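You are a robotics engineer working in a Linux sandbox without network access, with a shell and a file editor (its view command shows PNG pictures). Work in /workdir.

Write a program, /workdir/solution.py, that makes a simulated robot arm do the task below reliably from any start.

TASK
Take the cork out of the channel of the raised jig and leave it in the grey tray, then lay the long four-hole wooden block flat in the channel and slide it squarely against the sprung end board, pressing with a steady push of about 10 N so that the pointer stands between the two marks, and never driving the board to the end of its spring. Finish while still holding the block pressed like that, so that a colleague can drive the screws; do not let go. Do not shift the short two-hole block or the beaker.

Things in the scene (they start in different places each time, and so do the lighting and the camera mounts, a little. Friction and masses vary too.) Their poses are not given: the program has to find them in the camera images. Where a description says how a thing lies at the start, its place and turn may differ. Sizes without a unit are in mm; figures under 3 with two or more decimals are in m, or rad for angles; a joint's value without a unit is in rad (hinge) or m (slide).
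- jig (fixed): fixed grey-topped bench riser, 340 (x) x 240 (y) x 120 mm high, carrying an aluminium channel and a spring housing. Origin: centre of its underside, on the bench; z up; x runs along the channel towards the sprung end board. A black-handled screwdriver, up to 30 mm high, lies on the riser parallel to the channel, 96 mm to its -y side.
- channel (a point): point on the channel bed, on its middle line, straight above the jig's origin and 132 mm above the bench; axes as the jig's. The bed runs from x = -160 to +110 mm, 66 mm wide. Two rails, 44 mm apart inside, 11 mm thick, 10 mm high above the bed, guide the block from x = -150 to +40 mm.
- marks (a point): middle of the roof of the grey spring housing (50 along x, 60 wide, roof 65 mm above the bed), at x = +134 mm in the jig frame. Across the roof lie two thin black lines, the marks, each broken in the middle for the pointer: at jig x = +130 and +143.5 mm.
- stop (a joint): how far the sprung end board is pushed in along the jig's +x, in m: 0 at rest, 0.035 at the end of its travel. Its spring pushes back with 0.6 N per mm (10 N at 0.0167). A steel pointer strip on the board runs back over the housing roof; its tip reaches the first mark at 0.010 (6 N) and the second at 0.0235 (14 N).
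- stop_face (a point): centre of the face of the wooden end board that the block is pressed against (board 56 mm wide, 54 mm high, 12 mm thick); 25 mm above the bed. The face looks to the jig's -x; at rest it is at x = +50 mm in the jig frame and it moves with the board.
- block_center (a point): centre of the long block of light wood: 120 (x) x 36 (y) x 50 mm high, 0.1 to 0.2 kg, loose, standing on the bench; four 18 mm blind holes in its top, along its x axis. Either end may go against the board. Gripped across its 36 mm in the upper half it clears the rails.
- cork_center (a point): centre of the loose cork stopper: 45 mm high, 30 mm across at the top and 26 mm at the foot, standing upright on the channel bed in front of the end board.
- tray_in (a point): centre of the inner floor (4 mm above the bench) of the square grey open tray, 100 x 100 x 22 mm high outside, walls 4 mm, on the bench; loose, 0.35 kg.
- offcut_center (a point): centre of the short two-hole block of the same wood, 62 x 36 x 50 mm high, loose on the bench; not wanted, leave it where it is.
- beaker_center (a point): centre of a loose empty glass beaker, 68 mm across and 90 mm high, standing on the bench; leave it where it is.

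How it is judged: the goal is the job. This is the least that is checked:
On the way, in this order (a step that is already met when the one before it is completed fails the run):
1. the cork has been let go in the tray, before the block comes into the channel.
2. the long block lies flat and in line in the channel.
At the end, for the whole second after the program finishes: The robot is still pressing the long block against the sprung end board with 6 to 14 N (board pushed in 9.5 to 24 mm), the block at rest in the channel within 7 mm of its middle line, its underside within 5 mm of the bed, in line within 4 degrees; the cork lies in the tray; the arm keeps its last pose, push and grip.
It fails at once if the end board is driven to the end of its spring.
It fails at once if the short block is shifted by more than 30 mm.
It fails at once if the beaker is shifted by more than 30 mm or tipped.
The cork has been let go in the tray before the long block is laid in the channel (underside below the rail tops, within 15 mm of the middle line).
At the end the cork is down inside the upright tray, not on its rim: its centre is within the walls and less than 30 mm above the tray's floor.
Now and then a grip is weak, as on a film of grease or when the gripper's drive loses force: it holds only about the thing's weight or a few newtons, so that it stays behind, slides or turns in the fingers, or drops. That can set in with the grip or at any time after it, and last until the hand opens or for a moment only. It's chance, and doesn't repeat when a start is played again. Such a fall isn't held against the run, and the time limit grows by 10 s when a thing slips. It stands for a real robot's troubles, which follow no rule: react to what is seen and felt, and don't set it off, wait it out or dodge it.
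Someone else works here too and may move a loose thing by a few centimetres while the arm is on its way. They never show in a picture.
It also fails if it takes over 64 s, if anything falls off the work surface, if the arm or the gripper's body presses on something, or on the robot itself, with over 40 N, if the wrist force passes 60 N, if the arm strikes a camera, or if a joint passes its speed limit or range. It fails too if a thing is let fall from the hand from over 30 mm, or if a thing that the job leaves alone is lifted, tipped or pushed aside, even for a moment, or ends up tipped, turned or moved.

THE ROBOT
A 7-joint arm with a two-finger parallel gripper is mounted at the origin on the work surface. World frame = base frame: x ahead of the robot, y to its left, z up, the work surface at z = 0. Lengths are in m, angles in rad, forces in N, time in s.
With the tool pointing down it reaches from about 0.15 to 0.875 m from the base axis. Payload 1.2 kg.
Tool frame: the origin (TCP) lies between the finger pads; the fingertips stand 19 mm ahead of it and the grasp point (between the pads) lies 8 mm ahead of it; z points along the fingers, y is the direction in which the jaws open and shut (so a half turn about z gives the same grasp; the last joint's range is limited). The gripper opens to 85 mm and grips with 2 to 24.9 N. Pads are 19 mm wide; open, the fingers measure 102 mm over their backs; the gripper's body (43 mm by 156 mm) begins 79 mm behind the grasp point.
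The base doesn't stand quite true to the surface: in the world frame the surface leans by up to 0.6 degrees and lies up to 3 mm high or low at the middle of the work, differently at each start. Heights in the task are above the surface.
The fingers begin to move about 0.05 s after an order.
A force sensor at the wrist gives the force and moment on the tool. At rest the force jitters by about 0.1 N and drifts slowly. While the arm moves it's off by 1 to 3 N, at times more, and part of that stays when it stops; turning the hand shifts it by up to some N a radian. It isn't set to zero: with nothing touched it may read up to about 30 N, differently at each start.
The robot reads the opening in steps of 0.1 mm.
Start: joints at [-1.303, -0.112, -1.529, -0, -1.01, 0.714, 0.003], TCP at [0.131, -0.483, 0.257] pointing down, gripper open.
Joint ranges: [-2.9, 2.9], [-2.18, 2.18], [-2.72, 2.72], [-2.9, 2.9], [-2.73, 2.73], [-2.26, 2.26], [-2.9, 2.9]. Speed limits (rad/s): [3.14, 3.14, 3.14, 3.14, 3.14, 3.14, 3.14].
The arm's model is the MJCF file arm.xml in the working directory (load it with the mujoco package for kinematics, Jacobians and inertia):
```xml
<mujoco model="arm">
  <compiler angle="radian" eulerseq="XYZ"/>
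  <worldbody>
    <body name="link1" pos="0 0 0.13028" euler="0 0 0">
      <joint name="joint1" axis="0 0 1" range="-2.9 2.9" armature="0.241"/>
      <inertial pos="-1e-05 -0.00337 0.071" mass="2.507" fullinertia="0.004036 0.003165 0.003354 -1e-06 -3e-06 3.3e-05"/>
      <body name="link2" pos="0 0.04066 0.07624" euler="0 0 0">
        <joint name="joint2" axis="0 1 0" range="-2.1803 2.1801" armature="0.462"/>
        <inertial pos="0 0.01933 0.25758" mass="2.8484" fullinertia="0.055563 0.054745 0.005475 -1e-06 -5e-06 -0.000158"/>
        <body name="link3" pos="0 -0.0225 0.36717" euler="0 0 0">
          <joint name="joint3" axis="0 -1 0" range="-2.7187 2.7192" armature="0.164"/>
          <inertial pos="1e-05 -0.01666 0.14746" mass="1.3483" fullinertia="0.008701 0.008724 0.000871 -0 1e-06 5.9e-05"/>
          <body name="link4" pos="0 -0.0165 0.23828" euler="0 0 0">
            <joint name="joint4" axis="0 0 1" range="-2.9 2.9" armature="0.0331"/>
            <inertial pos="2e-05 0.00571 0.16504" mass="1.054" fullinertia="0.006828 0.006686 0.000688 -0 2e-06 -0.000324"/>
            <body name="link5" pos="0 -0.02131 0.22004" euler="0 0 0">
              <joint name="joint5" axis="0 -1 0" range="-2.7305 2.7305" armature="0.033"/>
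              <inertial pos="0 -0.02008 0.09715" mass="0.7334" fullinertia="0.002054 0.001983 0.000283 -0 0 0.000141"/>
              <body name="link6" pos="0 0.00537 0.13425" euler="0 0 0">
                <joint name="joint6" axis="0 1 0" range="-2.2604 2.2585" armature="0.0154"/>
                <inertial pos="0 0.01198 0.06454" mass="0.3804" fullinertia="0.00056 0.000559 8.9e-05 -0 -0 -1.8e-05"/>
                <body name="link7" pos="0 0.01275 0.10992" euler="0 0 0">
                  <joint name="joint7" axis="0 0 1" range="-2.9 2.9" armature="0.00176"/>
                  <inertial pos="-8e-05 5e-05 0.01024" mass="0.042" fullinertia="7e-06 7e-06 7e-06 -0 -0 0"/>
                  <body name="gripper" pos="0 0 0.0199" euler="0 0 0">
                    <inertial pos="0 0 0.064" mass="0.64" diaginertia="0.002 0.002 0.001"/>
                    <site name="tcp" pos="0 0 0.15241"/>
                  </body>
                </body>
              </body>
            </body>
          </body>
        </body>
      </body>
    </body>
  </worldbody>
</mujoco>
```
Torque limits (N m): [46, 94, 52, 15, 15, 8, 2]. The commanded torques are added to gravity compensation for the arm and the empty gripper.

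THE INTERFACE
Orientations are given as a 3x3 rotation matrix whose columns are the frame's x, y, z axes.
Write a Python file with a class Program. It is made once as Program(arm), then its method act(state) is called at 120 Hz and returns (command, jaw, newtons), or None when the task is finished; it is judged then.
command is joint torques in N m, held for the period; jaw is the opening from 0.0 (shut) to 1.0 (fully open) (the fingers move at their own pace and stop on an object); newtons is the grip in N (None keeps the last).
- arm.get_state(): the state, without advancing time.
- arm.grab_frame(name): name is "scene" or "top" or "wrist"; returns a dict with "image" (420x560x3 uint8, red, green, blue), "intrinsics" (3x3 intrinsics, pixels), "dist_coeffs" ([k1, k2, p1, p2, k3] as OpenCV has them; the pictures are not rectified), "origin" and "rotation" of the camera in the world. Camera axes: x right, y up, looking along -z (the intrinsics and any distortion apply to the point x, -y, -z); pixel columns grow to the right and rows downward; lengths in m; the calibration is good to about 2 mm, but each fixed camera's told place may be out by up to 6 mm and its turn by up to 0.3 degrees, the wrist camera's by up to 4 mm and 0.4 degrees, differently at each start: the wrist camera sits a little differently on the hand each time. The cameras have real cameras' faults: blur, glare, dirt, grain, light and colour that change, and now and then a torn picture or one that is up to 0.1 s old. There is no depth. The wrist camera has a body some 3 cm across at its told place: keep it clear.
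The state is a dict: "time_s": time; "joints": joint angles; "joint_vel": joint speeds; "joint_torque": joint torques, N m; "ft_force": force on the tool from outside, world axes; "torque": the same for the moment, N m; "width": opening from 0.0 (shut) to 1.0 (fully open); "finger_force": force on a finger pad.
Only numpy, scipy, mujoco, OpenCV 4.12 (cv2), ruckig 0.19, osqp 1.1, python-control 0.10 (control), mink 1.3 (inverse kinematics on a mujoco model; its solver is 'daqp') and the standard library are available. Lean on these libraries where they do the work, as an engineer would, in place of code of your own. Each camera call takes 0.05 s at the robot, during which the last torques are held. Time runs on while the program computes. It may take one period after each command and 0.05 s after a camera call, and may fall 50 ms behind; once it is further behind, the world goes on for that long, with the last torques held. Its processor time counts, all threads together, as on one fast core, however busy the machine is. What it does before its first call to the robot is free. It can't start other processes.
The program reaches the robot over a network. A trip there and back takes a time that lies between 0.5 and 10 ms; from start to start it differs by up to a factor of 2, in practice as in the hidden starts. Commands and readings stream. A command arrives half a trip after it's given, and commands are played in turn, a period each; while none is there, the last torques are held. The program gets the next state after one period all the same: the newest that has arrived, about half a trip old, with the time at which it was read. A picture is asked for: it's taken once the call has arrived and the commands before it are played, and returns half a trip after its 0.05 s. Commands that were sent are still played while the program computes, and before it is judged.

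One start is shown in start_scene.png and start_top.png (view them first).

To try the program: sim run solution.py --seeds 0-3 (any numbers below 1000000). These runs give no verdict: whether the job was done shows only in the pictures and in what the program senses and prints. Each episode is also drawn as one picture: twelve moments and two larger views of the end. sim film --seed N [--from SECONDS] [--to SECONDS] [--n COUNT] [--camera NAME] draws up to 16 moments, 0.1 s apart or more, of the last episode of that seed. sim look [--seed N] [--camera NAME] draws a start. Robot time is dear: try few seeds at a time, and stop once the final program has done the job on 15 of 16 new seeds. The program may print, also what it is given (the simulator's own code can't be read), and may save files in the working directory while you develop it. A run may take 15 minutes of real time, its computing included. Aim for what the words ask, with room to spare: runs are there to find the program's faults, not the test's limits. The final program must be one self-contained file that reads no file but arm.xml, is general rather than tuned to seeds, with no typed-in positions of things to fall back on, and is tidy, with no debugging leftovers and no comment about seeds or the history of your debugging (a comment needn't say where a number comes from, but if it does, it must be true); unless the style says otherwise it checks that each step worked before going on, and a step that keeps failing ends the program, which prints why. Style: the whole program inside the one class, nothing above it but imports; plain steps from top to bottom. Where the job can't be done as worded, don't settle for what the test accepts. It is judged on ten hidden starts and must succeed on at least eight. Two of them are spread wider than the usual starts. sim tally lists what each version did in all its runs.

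```bash
cd /workdir; ls -la; cat arm.xml | head -5; sim --help; nproc; python -V
```

View /workdir/start_scene.png

View /workdir/start_top.png

```text
total 832
drwxr-xr-x  3 agent agent   4096 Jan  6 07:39 .
drwxr-xr-x 23 root  root    4096 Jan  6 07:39 ..
-rw-r--r--  1 agent agent   2393 Jan  1  1970 arm.xml
drwxr-xr-x  2 agent agent   4096 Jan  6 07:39 pics
-rw-r--r--  1 agent agent 323740 Jan  1  1970 start_scene.png
-rw-r--r--  1 agent agent 504714 Jan  1  1970 start_top.png
<mujoco model="arm">
  <compiler angle="radian" eulerseq="XYZ"/>
  <worldbody>
    <body name="link1" pos="0 0 0.13028" euler="0 0 0">
      <joint name="joint1" axis="0 0 1" range="-2.9 2.9" armature="0.241"/>
usage: sim [-h] {run,look,film,tally} ...

positional arguments:
  {run,look,film,tally}

options:
  -h, --help            show this help message and exit
4
Python 3.13.15
```

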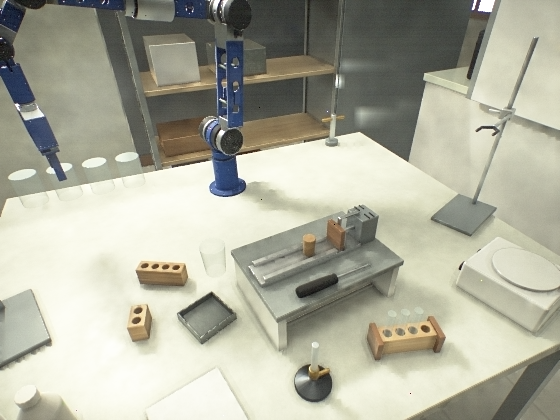

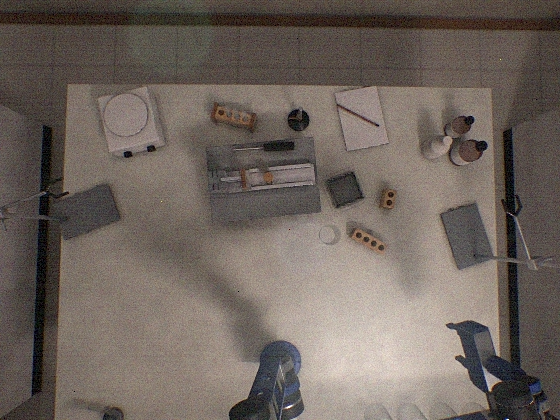

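```bash
cd /workdir; for c in run look film tally; do sim $c --help; done; ls pics; for s in 0 1 2 3 4 5; do sim look --seed $s; done; sim look --seed 0 --camera wrist; ls pics
```

```text
usage: sim run [-h] [--seeds SEEDS] [--film] program

positional arguments:
  program

options:
  -h, --help     show this help message and exit
  --seeds SEEDS
  --film
usage: sim look [-h] [--seed SEED] [--camera CAMERA]

options:
  -h, --help       show this help message and exit
  --seed SEED
  --camera CAMERA
usage: sim film [-h] [--seed SEED] [--from START] [--to STOP] [--n N]
                [--camera CAMERA]

options:
  -h, --help       show this help message and exit
  --seed SEED
  --from START
  --to STOP
  --n N
  --camera CAMERA
usage: sim tally [-h] [program]

positional arguments:
  program

options:
  -h, --help  show this help message and exit
picture: /workdir/pics/look_1.png
picture: /workdir/pics/look_2.png
picture: /workdir/pics/look_3.png
picture: /workdir/pics/look_4.png
picture: /workdir/pics/look_5.png
picture: /workdir/pics/look_6.png
picture: /workdir/pics/look_7.png
look_1.png
look_2.png
look_3.png
look_4.png
look_5.png
look_6.png
look_7.png
```

```bash
cd /workdir; python -c "
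import cv2,numpy as np
for i in range(1,8): print(cv2.imread(f'pics/look_{i}.png').shape)
"
```

View /workdir/pics/look_2.png

View /workdir/pics/look_7.png

```text
(420, 560, 3)
(420, 560, 3)
(420, 560, 3)
(420, 560, 3)
(420, 560, 3)
(420, 560, 3)
(420, 560, 3)
```

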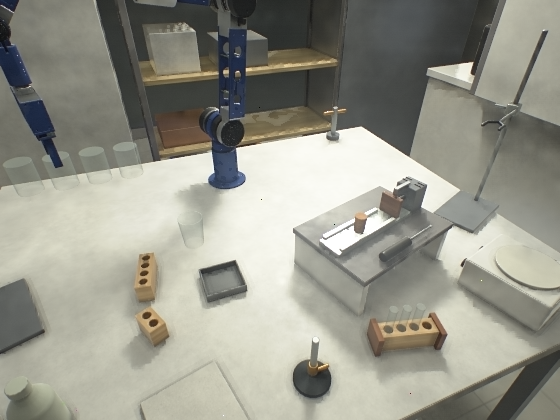

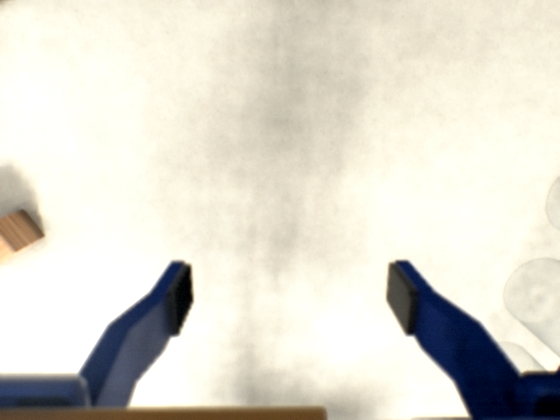

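```bash
cd /workdir; mkdir -p dev data; cat > dev/cap.py <<'E'
import numpy as np, pickle, time, os
class Program:
    def __init__(s, arm):
        s.arm=arm
    def act(s, st):
        d={'st':st}
        for n in ['scene','top','wrist']:
            d[n]=[s.arm.grab_frame(n) for _ in range(3)]
        d['st2']=s.arm.get_state()
        k=len(os.listdir('/workdir/data'))
        pickle.dump(d,open(f'/workdir/data/s_{time.time():.3f}.pkl','wb'))
        print(st, d['st2'])
        for n in ['scene','top','wrist']:
            print(n,{k:v for k,v in d[n][0].items() if k!='image'})
        return None
E
sim run dev/cap.py --seeds 0-1; ls data pics
```

```text
seed 0: ran (1.76 s)
  peaks (forces smoothed over 0.04 s; joint_speed as a share of its limit): {'wrist_N': 0.67, 'joint_speed': 0.04}
  printed:
    {'time_s': 0.0, 'joints': array([-1.30122993, -0.10793579, -1.5337075 ,  0.00284881, -1.01555897,
            0.71399707,  0.00346933]), 'joint_vel': array([-1.42000564e-03, -5.86198255e-04, -1.17372305e-03, -1.90566998e-05,
            6.70625031e-04,  2.17661401e-03,  2.29798640e-04]), 'joint_torque': array([ -0.04251098, -12.79194115,  15.28762531,  -0.28048382,
             1.27384689,   0.02191652,   0.01973492]), 'ft_force': array([  6.36120665,  12.41603823, -20.80897077]), 'torque': array([ 0.4066315 , -0.42136016, -0.13062994]), 'finger_force': 0.0, 'width': 1.0004254313401086} {'time_s': 0.4583, 'joints': array([-1.30087954, -0.10785403, -1.53381562,  0.0028764 , -1.01577464,
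            0.71158448,  0.00345889]), 'joint_vel': array([ 0.00061964,  0.00011157, -0.00013809, -0.00023399, -0.00033786,
            0.00044259, -0.00053177]), 'joint_torque': array([ -0.06059462, -12.86828471,  15.3792002 ,  -0.26053876,
             1.34772969,  -0.04380693,  -0.03667324]), 'ft_force': array([  6.38594792,  12.35301756, -21.1045602 ]), 'torque': array([ 0.40596614, -0.41317174, -0.11812814]), 'finger_force': 0.0, 'width': 1.0004254313401086}
    scene {'intrinsics': array([[354.9   ,   0.    , 281.5125],
           [  0.    , 354.9   , 221.6625],
           [  0.    ,   0.    ,   1.    ]]), 'dist_coeffs': array([0.028, 0.   , 0.   , 0.   , 0.   ]), 'origin': array([ 1.14111285, -0.24772975,  0.70546292]), 'rotation': array([[ 0.35528803, -0.58940414,  0.7255158 ],
           [ 0.93470724,  0.21601406, -0.28224155],
           [ 0.00963272,  0.77842191,  0.62766753]])}
    top {'intrinsics': array([[378.09916667,   0.        , 283.57166667],
           [  0.        , 377.62083333, 209.75083333],
           [  0.        ,   0.        ,   1.        ]]), 'dist_coeffs': array([-0.0562 ,  0.06441,  0.0006 ,  0.00081, -0.02084]), 'origin': array([ 0.41572282, -0.00729261,  1.27491111]), 'rotation': array([[-0.00735546,  0.9978487 , -0.06514503],
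           [-0.99996721, -0.00756054, -0.00290203],
           [-0.00338832,  0.06512155,  0.99787159]])}
    wrist {'intrinsics': array([[378.35 ,   0.   , 280.375],
           [  0.   , 378.175, 209.85 ],
           [  0.   ,   0.   ,   1.   ]]), 'dist_coeffs': array([-0.028 ,  0.0185,  0.    ,  0.    ,  0.    ]), 'origin': array([ 0.15383493, -0.54639113,  0.38475266]), 'rotation': array([[-0.96500116,  0.25316517,  0.06841171],
           [-0.26222923, -0.92861203, -0.26251767],
           [-0.00293239, -0.2712694 ,  0.96249899]])}
seed 1: ran (1.76 s)
  peaks (forces smoothed over 0.04 s; joint_speed as a share of its limit): {'wrist_N': 0.71, 'joint_speed': 0.05}
  printed:
    {'time_s': 0.0, 'joints': array([-1.30561433, -0.10793593, -1.53371253,  0.00290537, -1.01557355,
            0.71354114,  0.00344171]), 'joint_vel': array([-1.21385875e-03, -6.21294647e-05,  1.52075238e-03,  1.18502900e-03,
            8.35438248e-04,  1.10742888e-03,  6.09690857e-04]), 'joint_torque': array([  0.10000345, -12.82886424,  15.28736561,  -0.22740596,
             1.2826309 ,   0.03868605,   0.01943202]), 'ft_force': array([  1.90139041, -11.70124743,  -5.36222334]), 'torque': array([-0.14058295, -0.02146611, -0.03306782]), 'finger_force': 0.0, 'width': 1.0004254313401086} {'time_s': 0.4583, 'joints': array([-1.30588287, -0.10786796, -1.53379949,  0.00283694, -1.0157118 ,
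            0.71126945,  0.00344409]), 'joint_vel': array([ 7.06124686e-04, -1.17083120e-03,  1.61489004e-03, -7.01938136e-04,
            6.96351543e-04, -8.70235160e-04,  4.62379779e-05]), 'joint_torque': array([ 1.13018345e-01, -1.29172630e+01,  1.53682674e+01, -2.44168648e-01,
            1.35021318e+00,  2.89268345e-02, -1.05013702e-02]), 'ft_force': array([  1.54950211, -11.56690807,  -5.67676038]), 'torque': array([-0.16471323,  0.00622728, -0.02471403]), 'finger_force': 0.0, 'width': 1.0004254313401086}
    scene {'intrinsics': array([[354.9   ,   0.    , 281.5125],
           [  0.    , 354.9   , 221.6625],
           [  0.    ,   0.    ,   1.    ]]), 'dist_coeffs': array([0.028, 0.   , 0.   , 0.   , 0.   ]), 'origin': array([ 1.14926739, -0.26485028,  0.66045704]), 'rotation': array([[ 0.38828182, -0.54901186,  0.7401508 ],
           [ 0.92152964,  0.22738654, -0.31476734],
           [ 0.00451067,  0.80428934,  0.59422077]])}
    top {'intrinsics': array([[378.09916667,   0.        , 283.57166667],
           [  0.        , 377.62083333, 209.75083333],
           [  0.        ,   0.        ,   1.        ]]), 'dist_coeffs': array([-0.0562 ,  0.06441,  0.0006 ,  0.00081, -0.02084]), 'origin': array([0.40871242, 0.01108548, 1.29387321]), 'rotation': array([[-2.01638743e-02,  9.97549537e-01, -6.69950764e-02],
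           [-9.99795566e-01, -2.02189482e-02, -1.44043994e-04],
           [-1.49826100e-03,  6.69784758e-02,  9.97753296e-01]])}
    wrist {'intrinsics': array([[378.35 ,   0.   , 280.375],
           [  0.   , 378.175, 209.85 ],
           [  0.   ,   0.   ,   1.   ]]), 'dist_coeffs': array([-0.028 ,  0.0185,  0.    ,  0.    ,  0.    ]), 'origin': array([ 0.15112727, -0.54721213,  0.38474278]), 'rotation': array([[-0.96628916,  0.24858444,  0.06701524],
           [-0.25744263, -0.92996278, -0.26247385],
           [-0.00292524, -0.27087821,  0.96260918]])}
2 run
data:
s_1799221202.630.pkl
s_1799221202.804.pkl

pics:
look_1.png
look_2.png
look_3.png
look_4.png
look_5.png
look_6.png
look_7.png
```

```bash
cd /workdir; sed -i '/print/d; /for n in .*wrist.\]:$/{n;/d\[n\]/!d}' dev/cap.py; cat > dev/cap.py <<'E'
import numpy as np, pickle, time, os
class Program:
    def __init__(s, arm):
        s.arm=arm
    def act(s, st):
        d={'st':st}
        for n in ['scene','top']:
            d[n]=[s.arm.grab_frame(n) for _ in range(3)]
        pickle.dump(d,open(f'/workdir/data/s_{time.time():.3f}.pkl','wb'))
        return None
E
for s in $(seq 2 23); do sim run dev/cap.py --seeds $s >/dev/null; done; i=0; for f in data/s_*; do mv $f data/start_$i.pkl; i=$((i+1)); done; ls data; python - <<'E'
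import pickle,cv2,numpy as np
for n in ['top','scene']:
  for p in range(2):
    ims=[]
    for i in range(p*12,p*12+12):
        im=pickle.load(open(f'data/start_{i}.pkl','rb'))[n][0]['image'][...,::-1].copy()
        cv2.putText(im,str(i),(5,25),0,.8,(0,0,255),2); ims.append(im)
    cv2.imwrite(f'dev/{n}{p}.png',np.vstack([np.hstack(ims[r*3:r*3+3]) for r in range(4)]))
E
```

View /workdir/dev/top0.png

View /workdir/dev/top1.png

View /workdir/dev/scene0.png

```text
start_0.pkl
start_1.pkl
start_10.pkl
start_11.pkl
start_12.pkl
start_13.pkl
start_14.pkl
start_15.pkl
start_16.pkl
start_17.pkl
start_18.pkl
start_19.pkl
start_2.pkl
start_20.pkl
start_21.pkl
start_22.pkl
start_23.pkl
start_3.pkl
start_4.pkl
start_5.pkl
start_6.pkl
start_7.pkl
start_8.pkl
start_9.pkl
```

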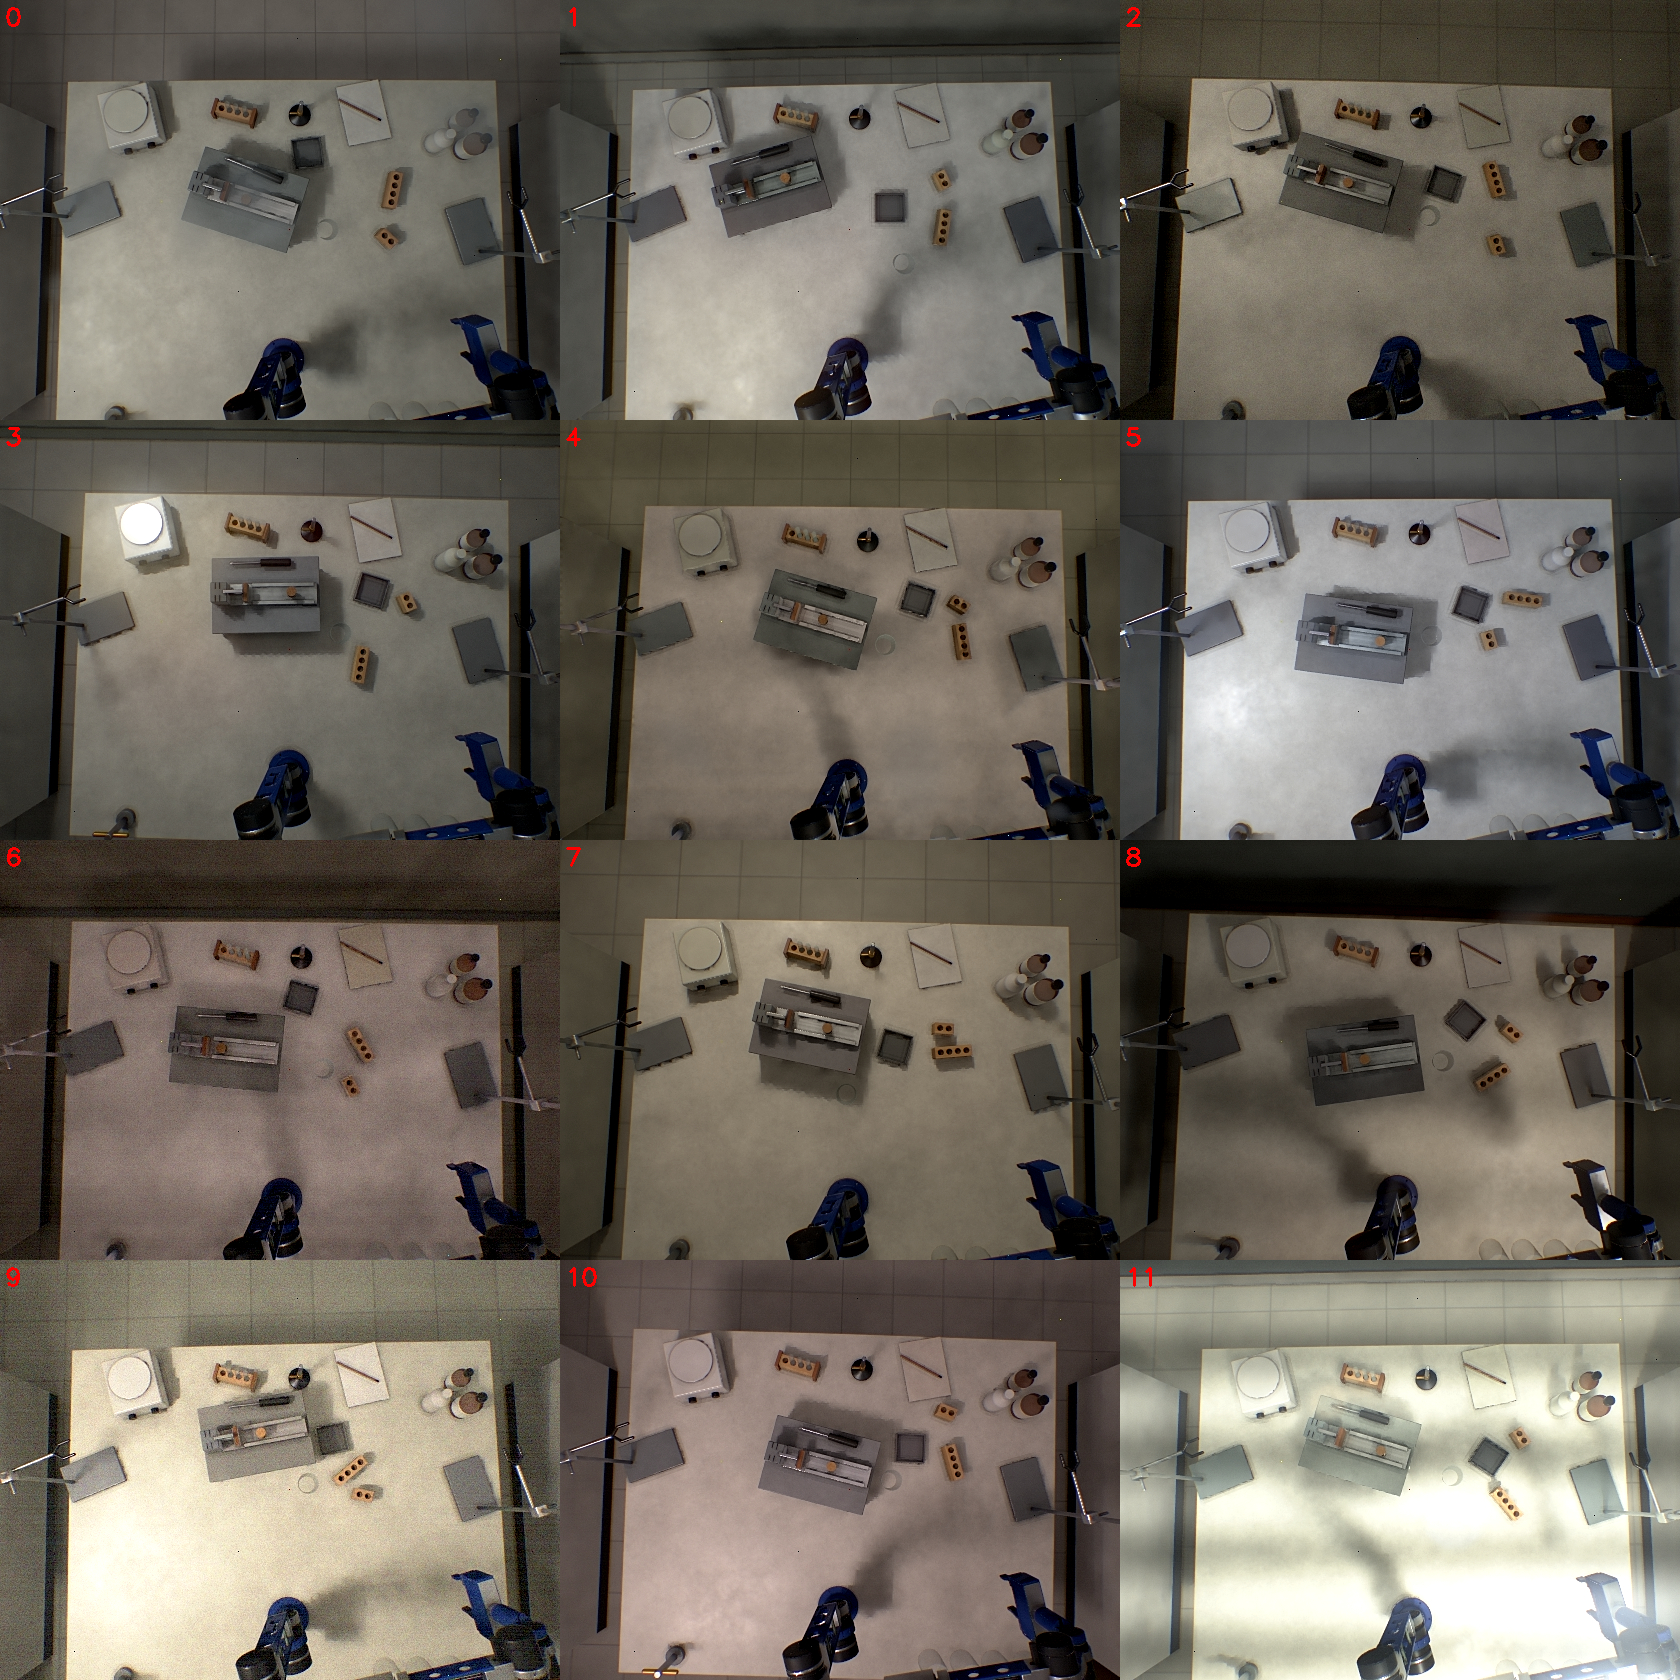

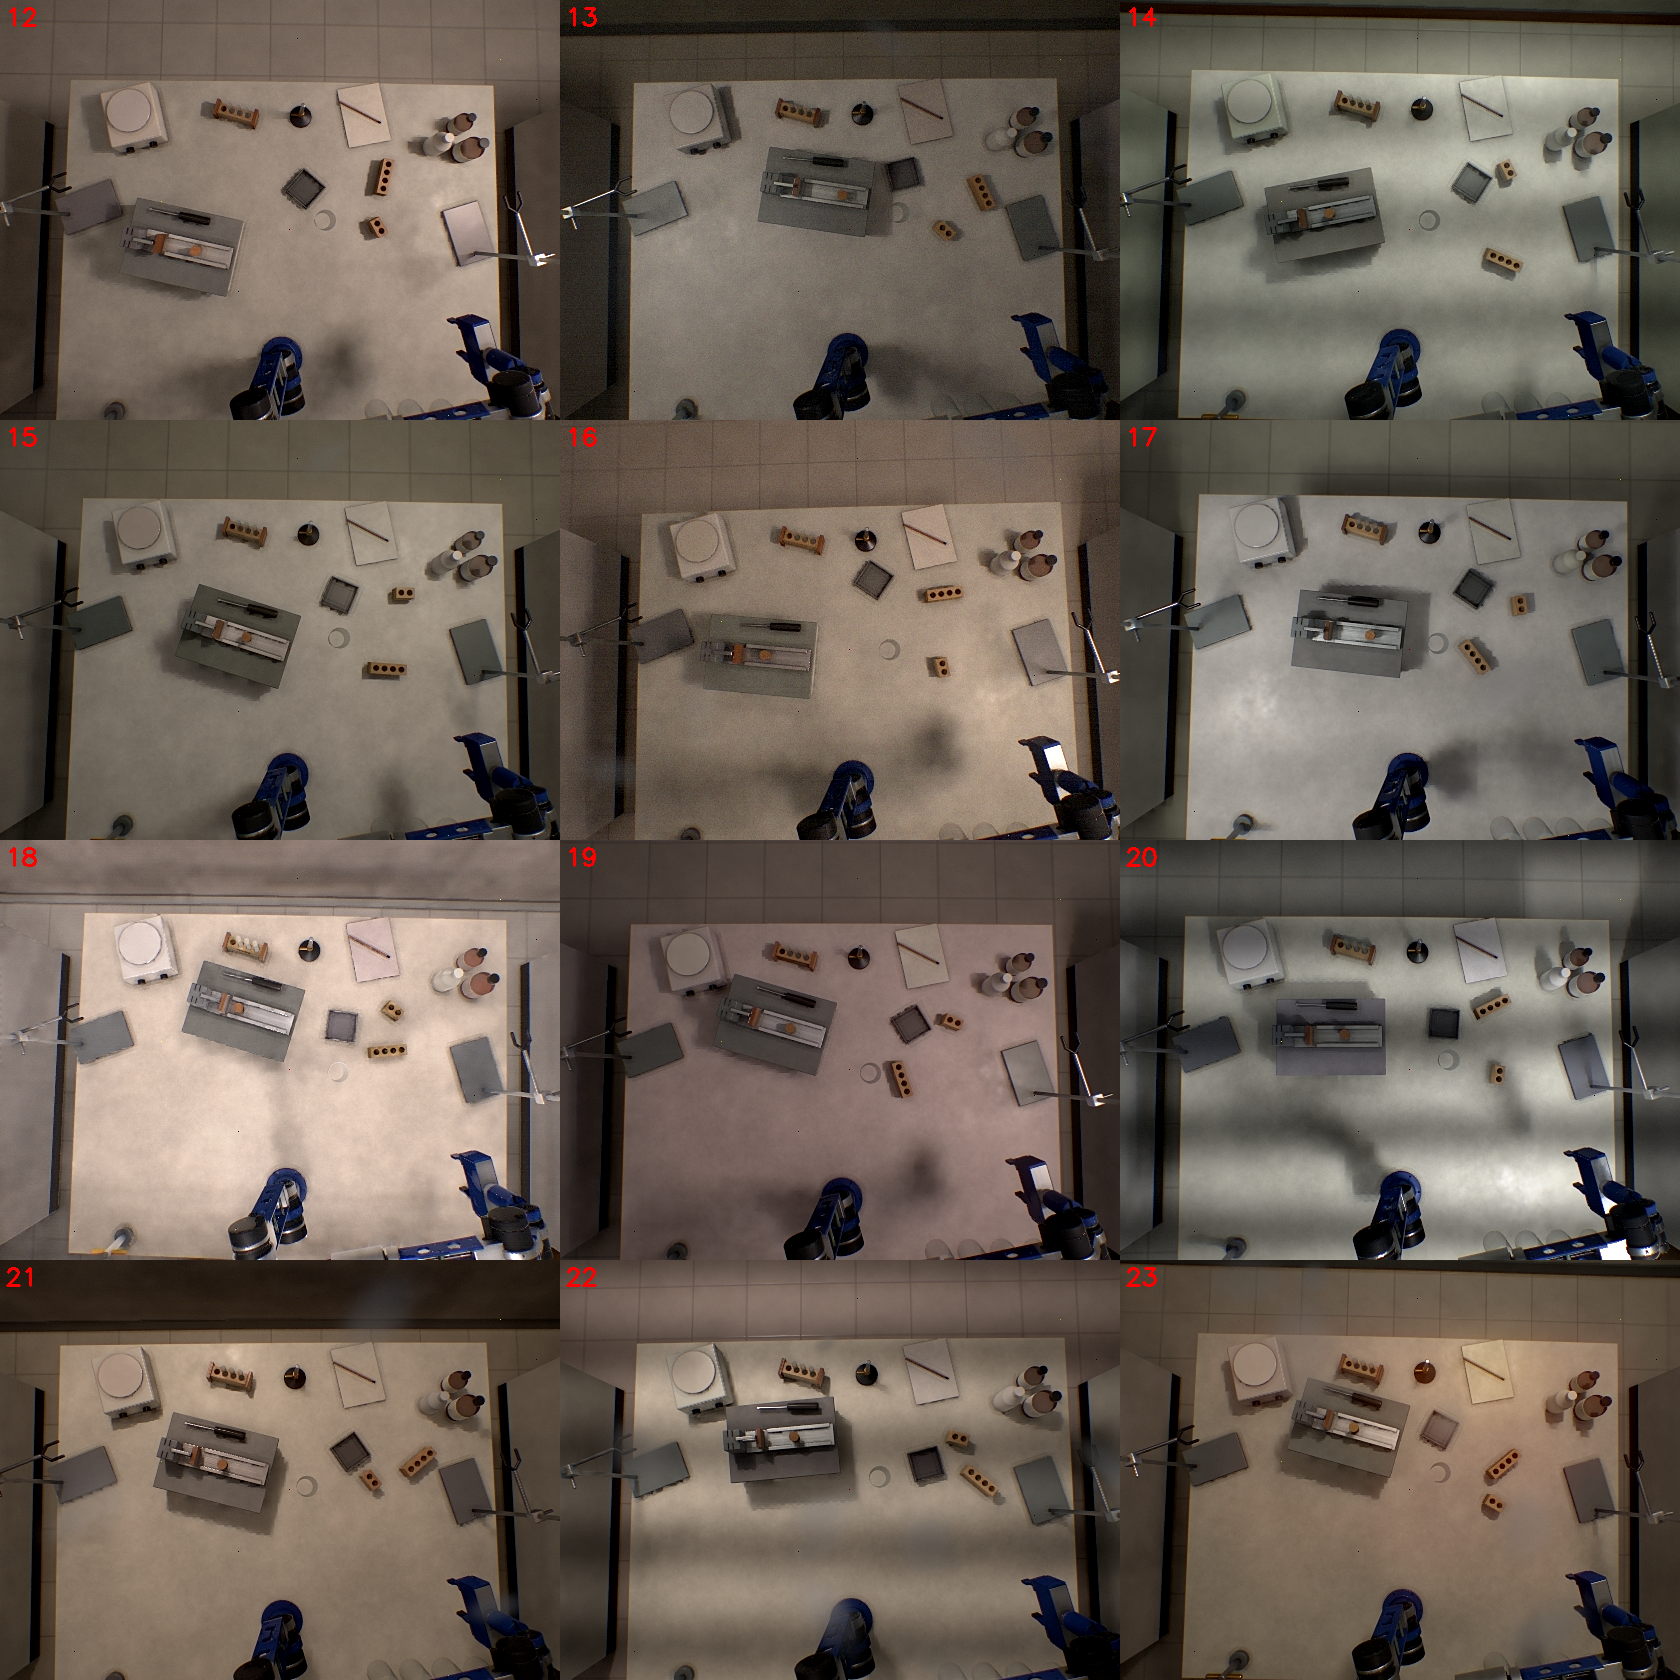

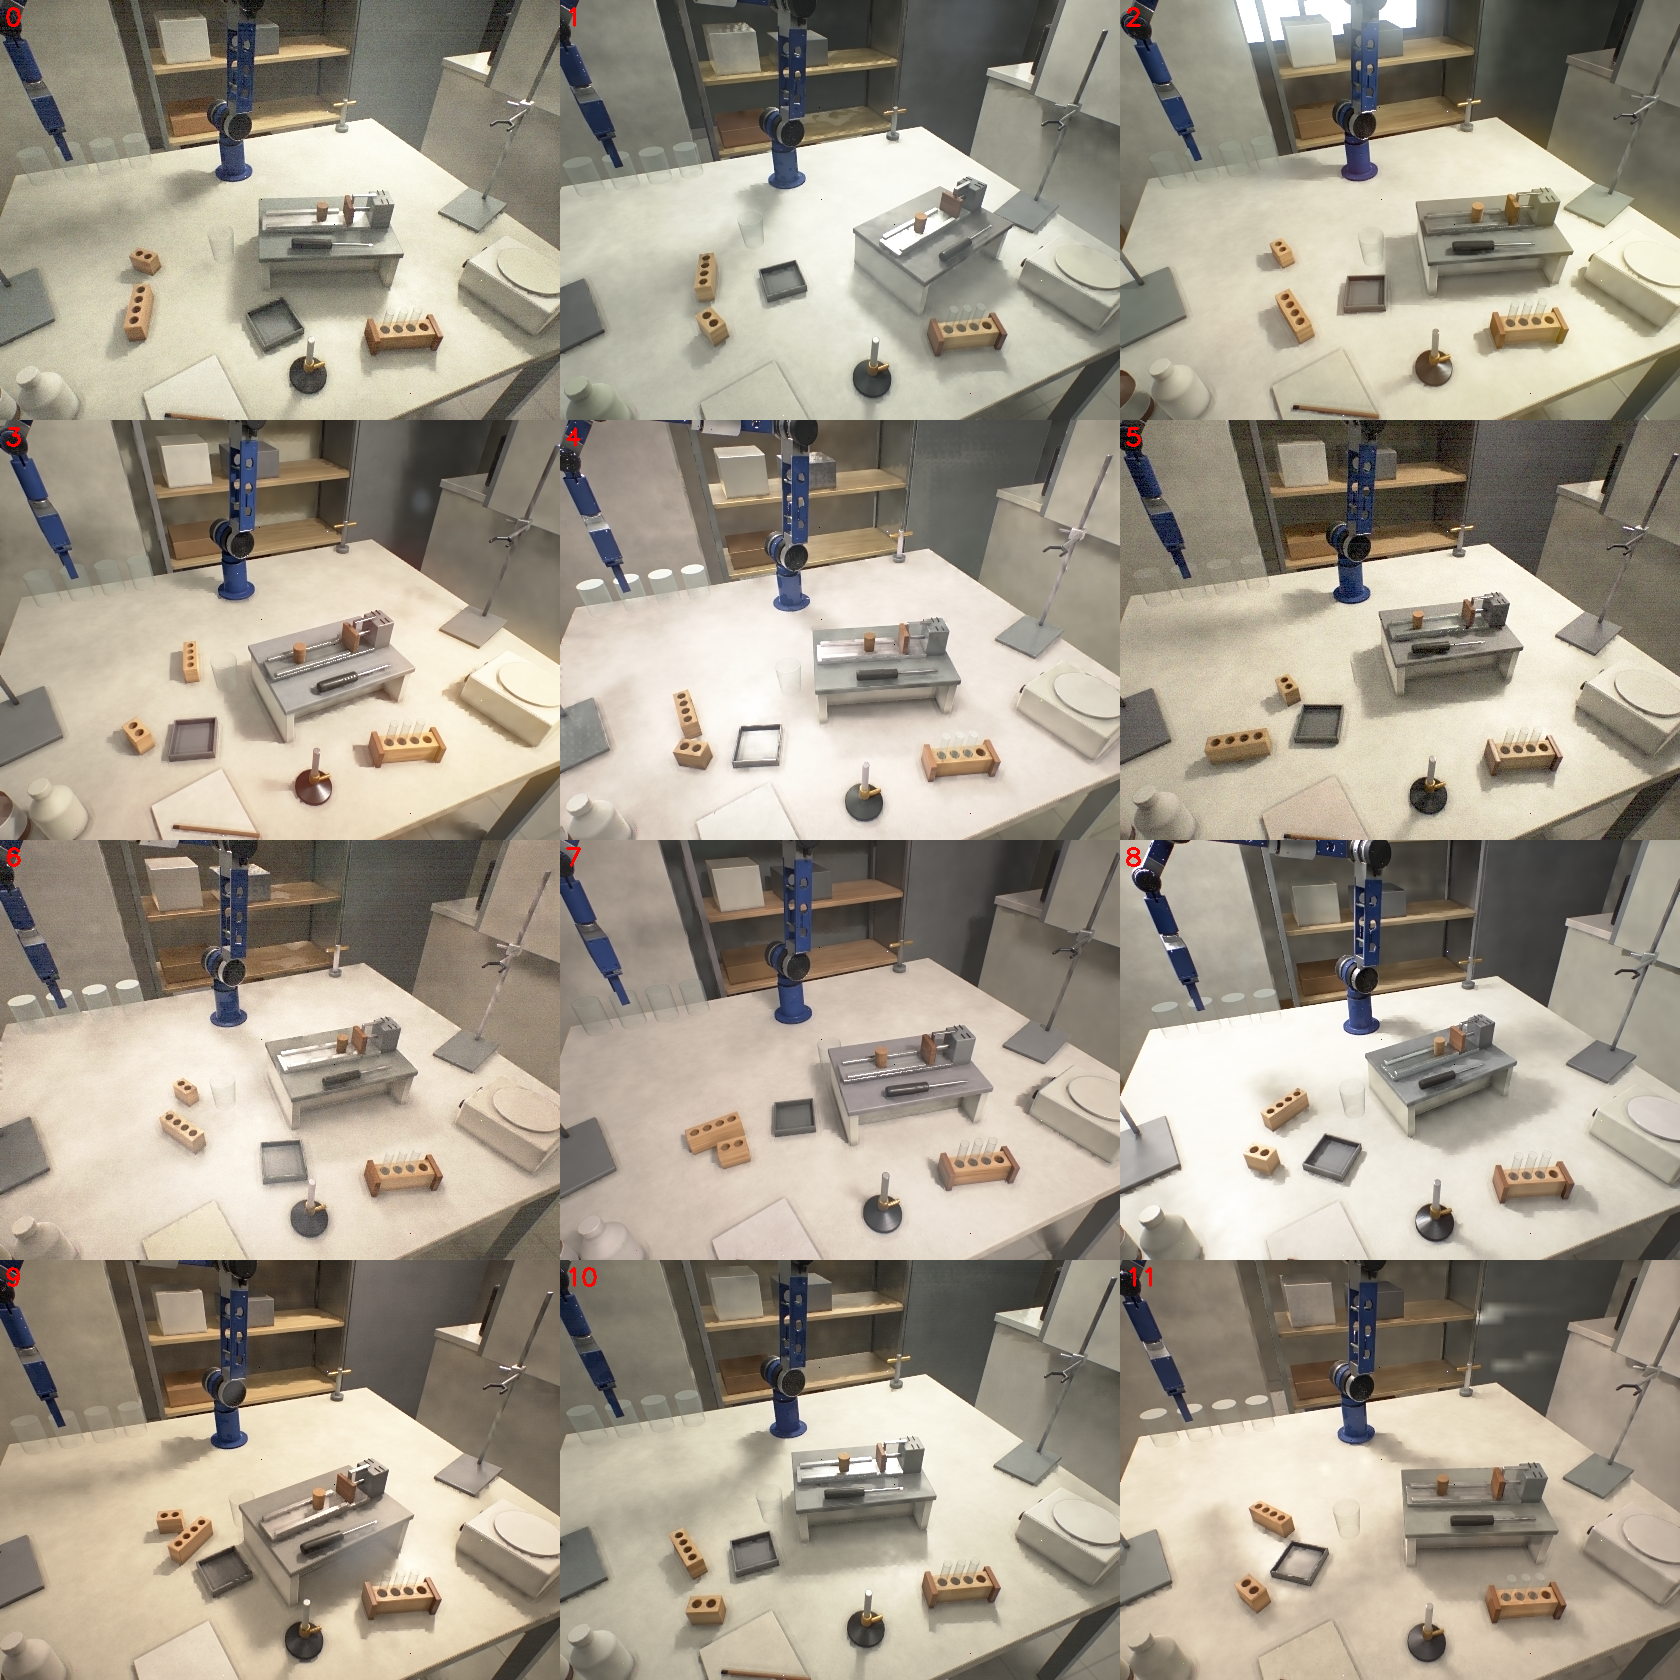

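```bash
cd /workdir; cat > dev/u.py <<'E'
import pickle,cv2,numpy as np
def proj(f,P):
    c=(np.asarray(P)-f['origin'])@f['rotation']
    x=c[...,0]/-c[...,2]; y=c[...,1]/c[...,2]
    k1,k2,p1,p2,k3=f['dist_coeffs']; r=x*x+y*y; g=1+r*(k1+r*(k2+r*k3))
    K=f['intrinsics']
    return np.stack([K[0,0]*(x*g+2*p1*x*y+p2*(r+2*x*x))+K[0,2],K[1,1]*(y*g+p1*(r+2*y*y)+2*p2*x*y)+K[1,2]],-1)
def rect(f,z,x0,x1,y0,y1,s,img=None):
    X,Y=np.meshgrid(np.arange(x0,x1,s),np.arange(y0,y1,s))
    uv=proj(f,np.stack([X,Y,X*0+z],-1)).astype(np.float32)
    return cv2.remap(f['image'] if img is None else img,uv,None,cv2.INTER_CUBIC)
def sheet(ims,n,path):
    ims=list(ims)
    while len(ims)%n: ims.append(ims[0]*0)
    cv2.imwrite(path,np.vstack([np.hstack(ims[r:r+n]) for r in range(0,len(ims),n)])[...,::-1])
E
python - <<'E'
import sys; sys.path.insert(0,'dev')
from u import *
ims=[]
for i in [0,6,9,11,13,23]:
    d=pickle.load(open(f'data/start_{i}.pkl','rb'))['top']
    im=np.median([f['image'] for f in d],0); im=np.clip(im*170/np.median(im[100:300,100:450],axis=(0,1)),0,255).astype(np.uint8)
    ims.append(rect(d[0],0.12,0.2,0.8,-0.45,0.45,0.001,im))
sheet(ims,3,'dev/a.png')
import mujoco
m=mujoco.MjModel.from_xml_path('arm.xml');D=mujoco.MjData(m)
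d=pickle.load(open(f'data/start_0.pkl','rb'));D.qpos[:]=d['st']['joints'];mujoco.mj_forward(m,D)
R=D.site_xmat[0].reshape(3,3);p=D.site_xpos[0];print(R,p)
for i in (0,1):
  d=pickle.load(open(f'data/start_{i}.pkl','rb'));D.qpos[:]=d['st']['joints'];mujoco.mj_forward(m,D)
  for f in d['wrist']: print(R.T@(f['origin']-p),(R.T@f['rotation']).round(4).tolist())
M=np.zeros((7,7));mujoco.mj_fullM(m,M,D.qM) if hasattr(D,'qM') else None;print(M.round(3),mujoco.__version__)
E
```

View /workdir/dev/a.png

```text
[[-2.63377244e-01  9.64692454e-01 -9.46485813e-04]
 [ 9.64595012e-01  2.63364364e-01  1.39883557e-02]
 [ 1.37437319e-02  2.77123908e-03 -9.99901710e-01]] [ 0.13185312 -0.47876846  0.25292002]
[-0.06920613  0.00376163 -0.13278641] [[0.0012, -0.9661, -0.258], [-1.0, -0.0011, -0.0005], [0.0002, 0.258, -0.9661]]
[-0.06926599  0.00376651 -0.13275428] [[0.0012, -0.9662, -0.2577], [-1.0, -0.0011, -0.0005], [0.0002, 0.2577, -0.9662]]
[-0.06938785  0.00376446 -0.13282903] [[0.0012, -0.9664, -0.257], [-1.0, -0.0011, -0.0005], [0.0002, 0.257, -0.9664]]
[-0.06920894  0.00340475 -0.13275209] [[0.0018, -0.9661, -0.258], [-1.0, -0.0017, -0.0006], [0.0001, 0.258, -0.9661]]
[-0.06932965  0.00338044 -0.1328539 ] [[0.0018, -0.9663, -0.2574], [-1.0, -0.0017, -0.0006], [0.0001, 0.2574, -0.9663]]
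[-0.06928634  0.0033977  -0.13278447] [[0.0018, -0.9662, -0.2576], [-1.0, -0.0017, -0.0006], [0.0001, 0.2576, -0.9662]]
Traceback (most recent call last):
  File "<stdin>", line 16, in <module>
TypeError: mj_fullM(): incompatible function arguments. The following argument types are supported:
    1. (m: mujoco._structs.MjModel, d: mujoco._structs.MjData, dst: typing.Annotated[numpy.typing.NDArray[numpy.float64], "[m, n]", "flags.writeable", "flags.c_contiguous"]) -> None

Invoked with: <mujoco._structs.MjModel object at 0x7f0788647370>, array([[0., 0., 0., 0., 0., 0., 0.],
       [0., 0., 0., 0., 0., 0., 0.],
       [0., 0., 0., 0., 0., 0., 0.],
       [0., 0., 0., 0., 0., 0., 0.],
       [0., 0., 0., 0., 0., 0., 0.],
       [0., 0., 0., 0., 0., 0., 0.],
       [0., 0., 0., 0., 0., 0., 0.]]), array([ 8.63567345e-01,  1.83130378e+00, -3.75290815e-02,  9.26604235e-01,
       -6.61108533e-01,  1.02219556e-03,  1.18208876e-01, -1.41686532e-02,
        1.45368549e-02,  1.66341450e-01,  1.21041813e-01, -1.81190748e-03,
        1.28622897e-01, -7.47170290e-03,  2.34530118e-03,  4.41992999e-02,
       -4.43942461e-02, -7.73637635e-05, -3.32951765e-02, -2.27038356e-02,
       -1.37204627e-04,  2.76700037e-03, -2.50944962e-07,  4.62919031e-07,
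       -1.59544119e-04, -2.58207726e-06,  3.34338856e-06, -1.00858471e-03])
```

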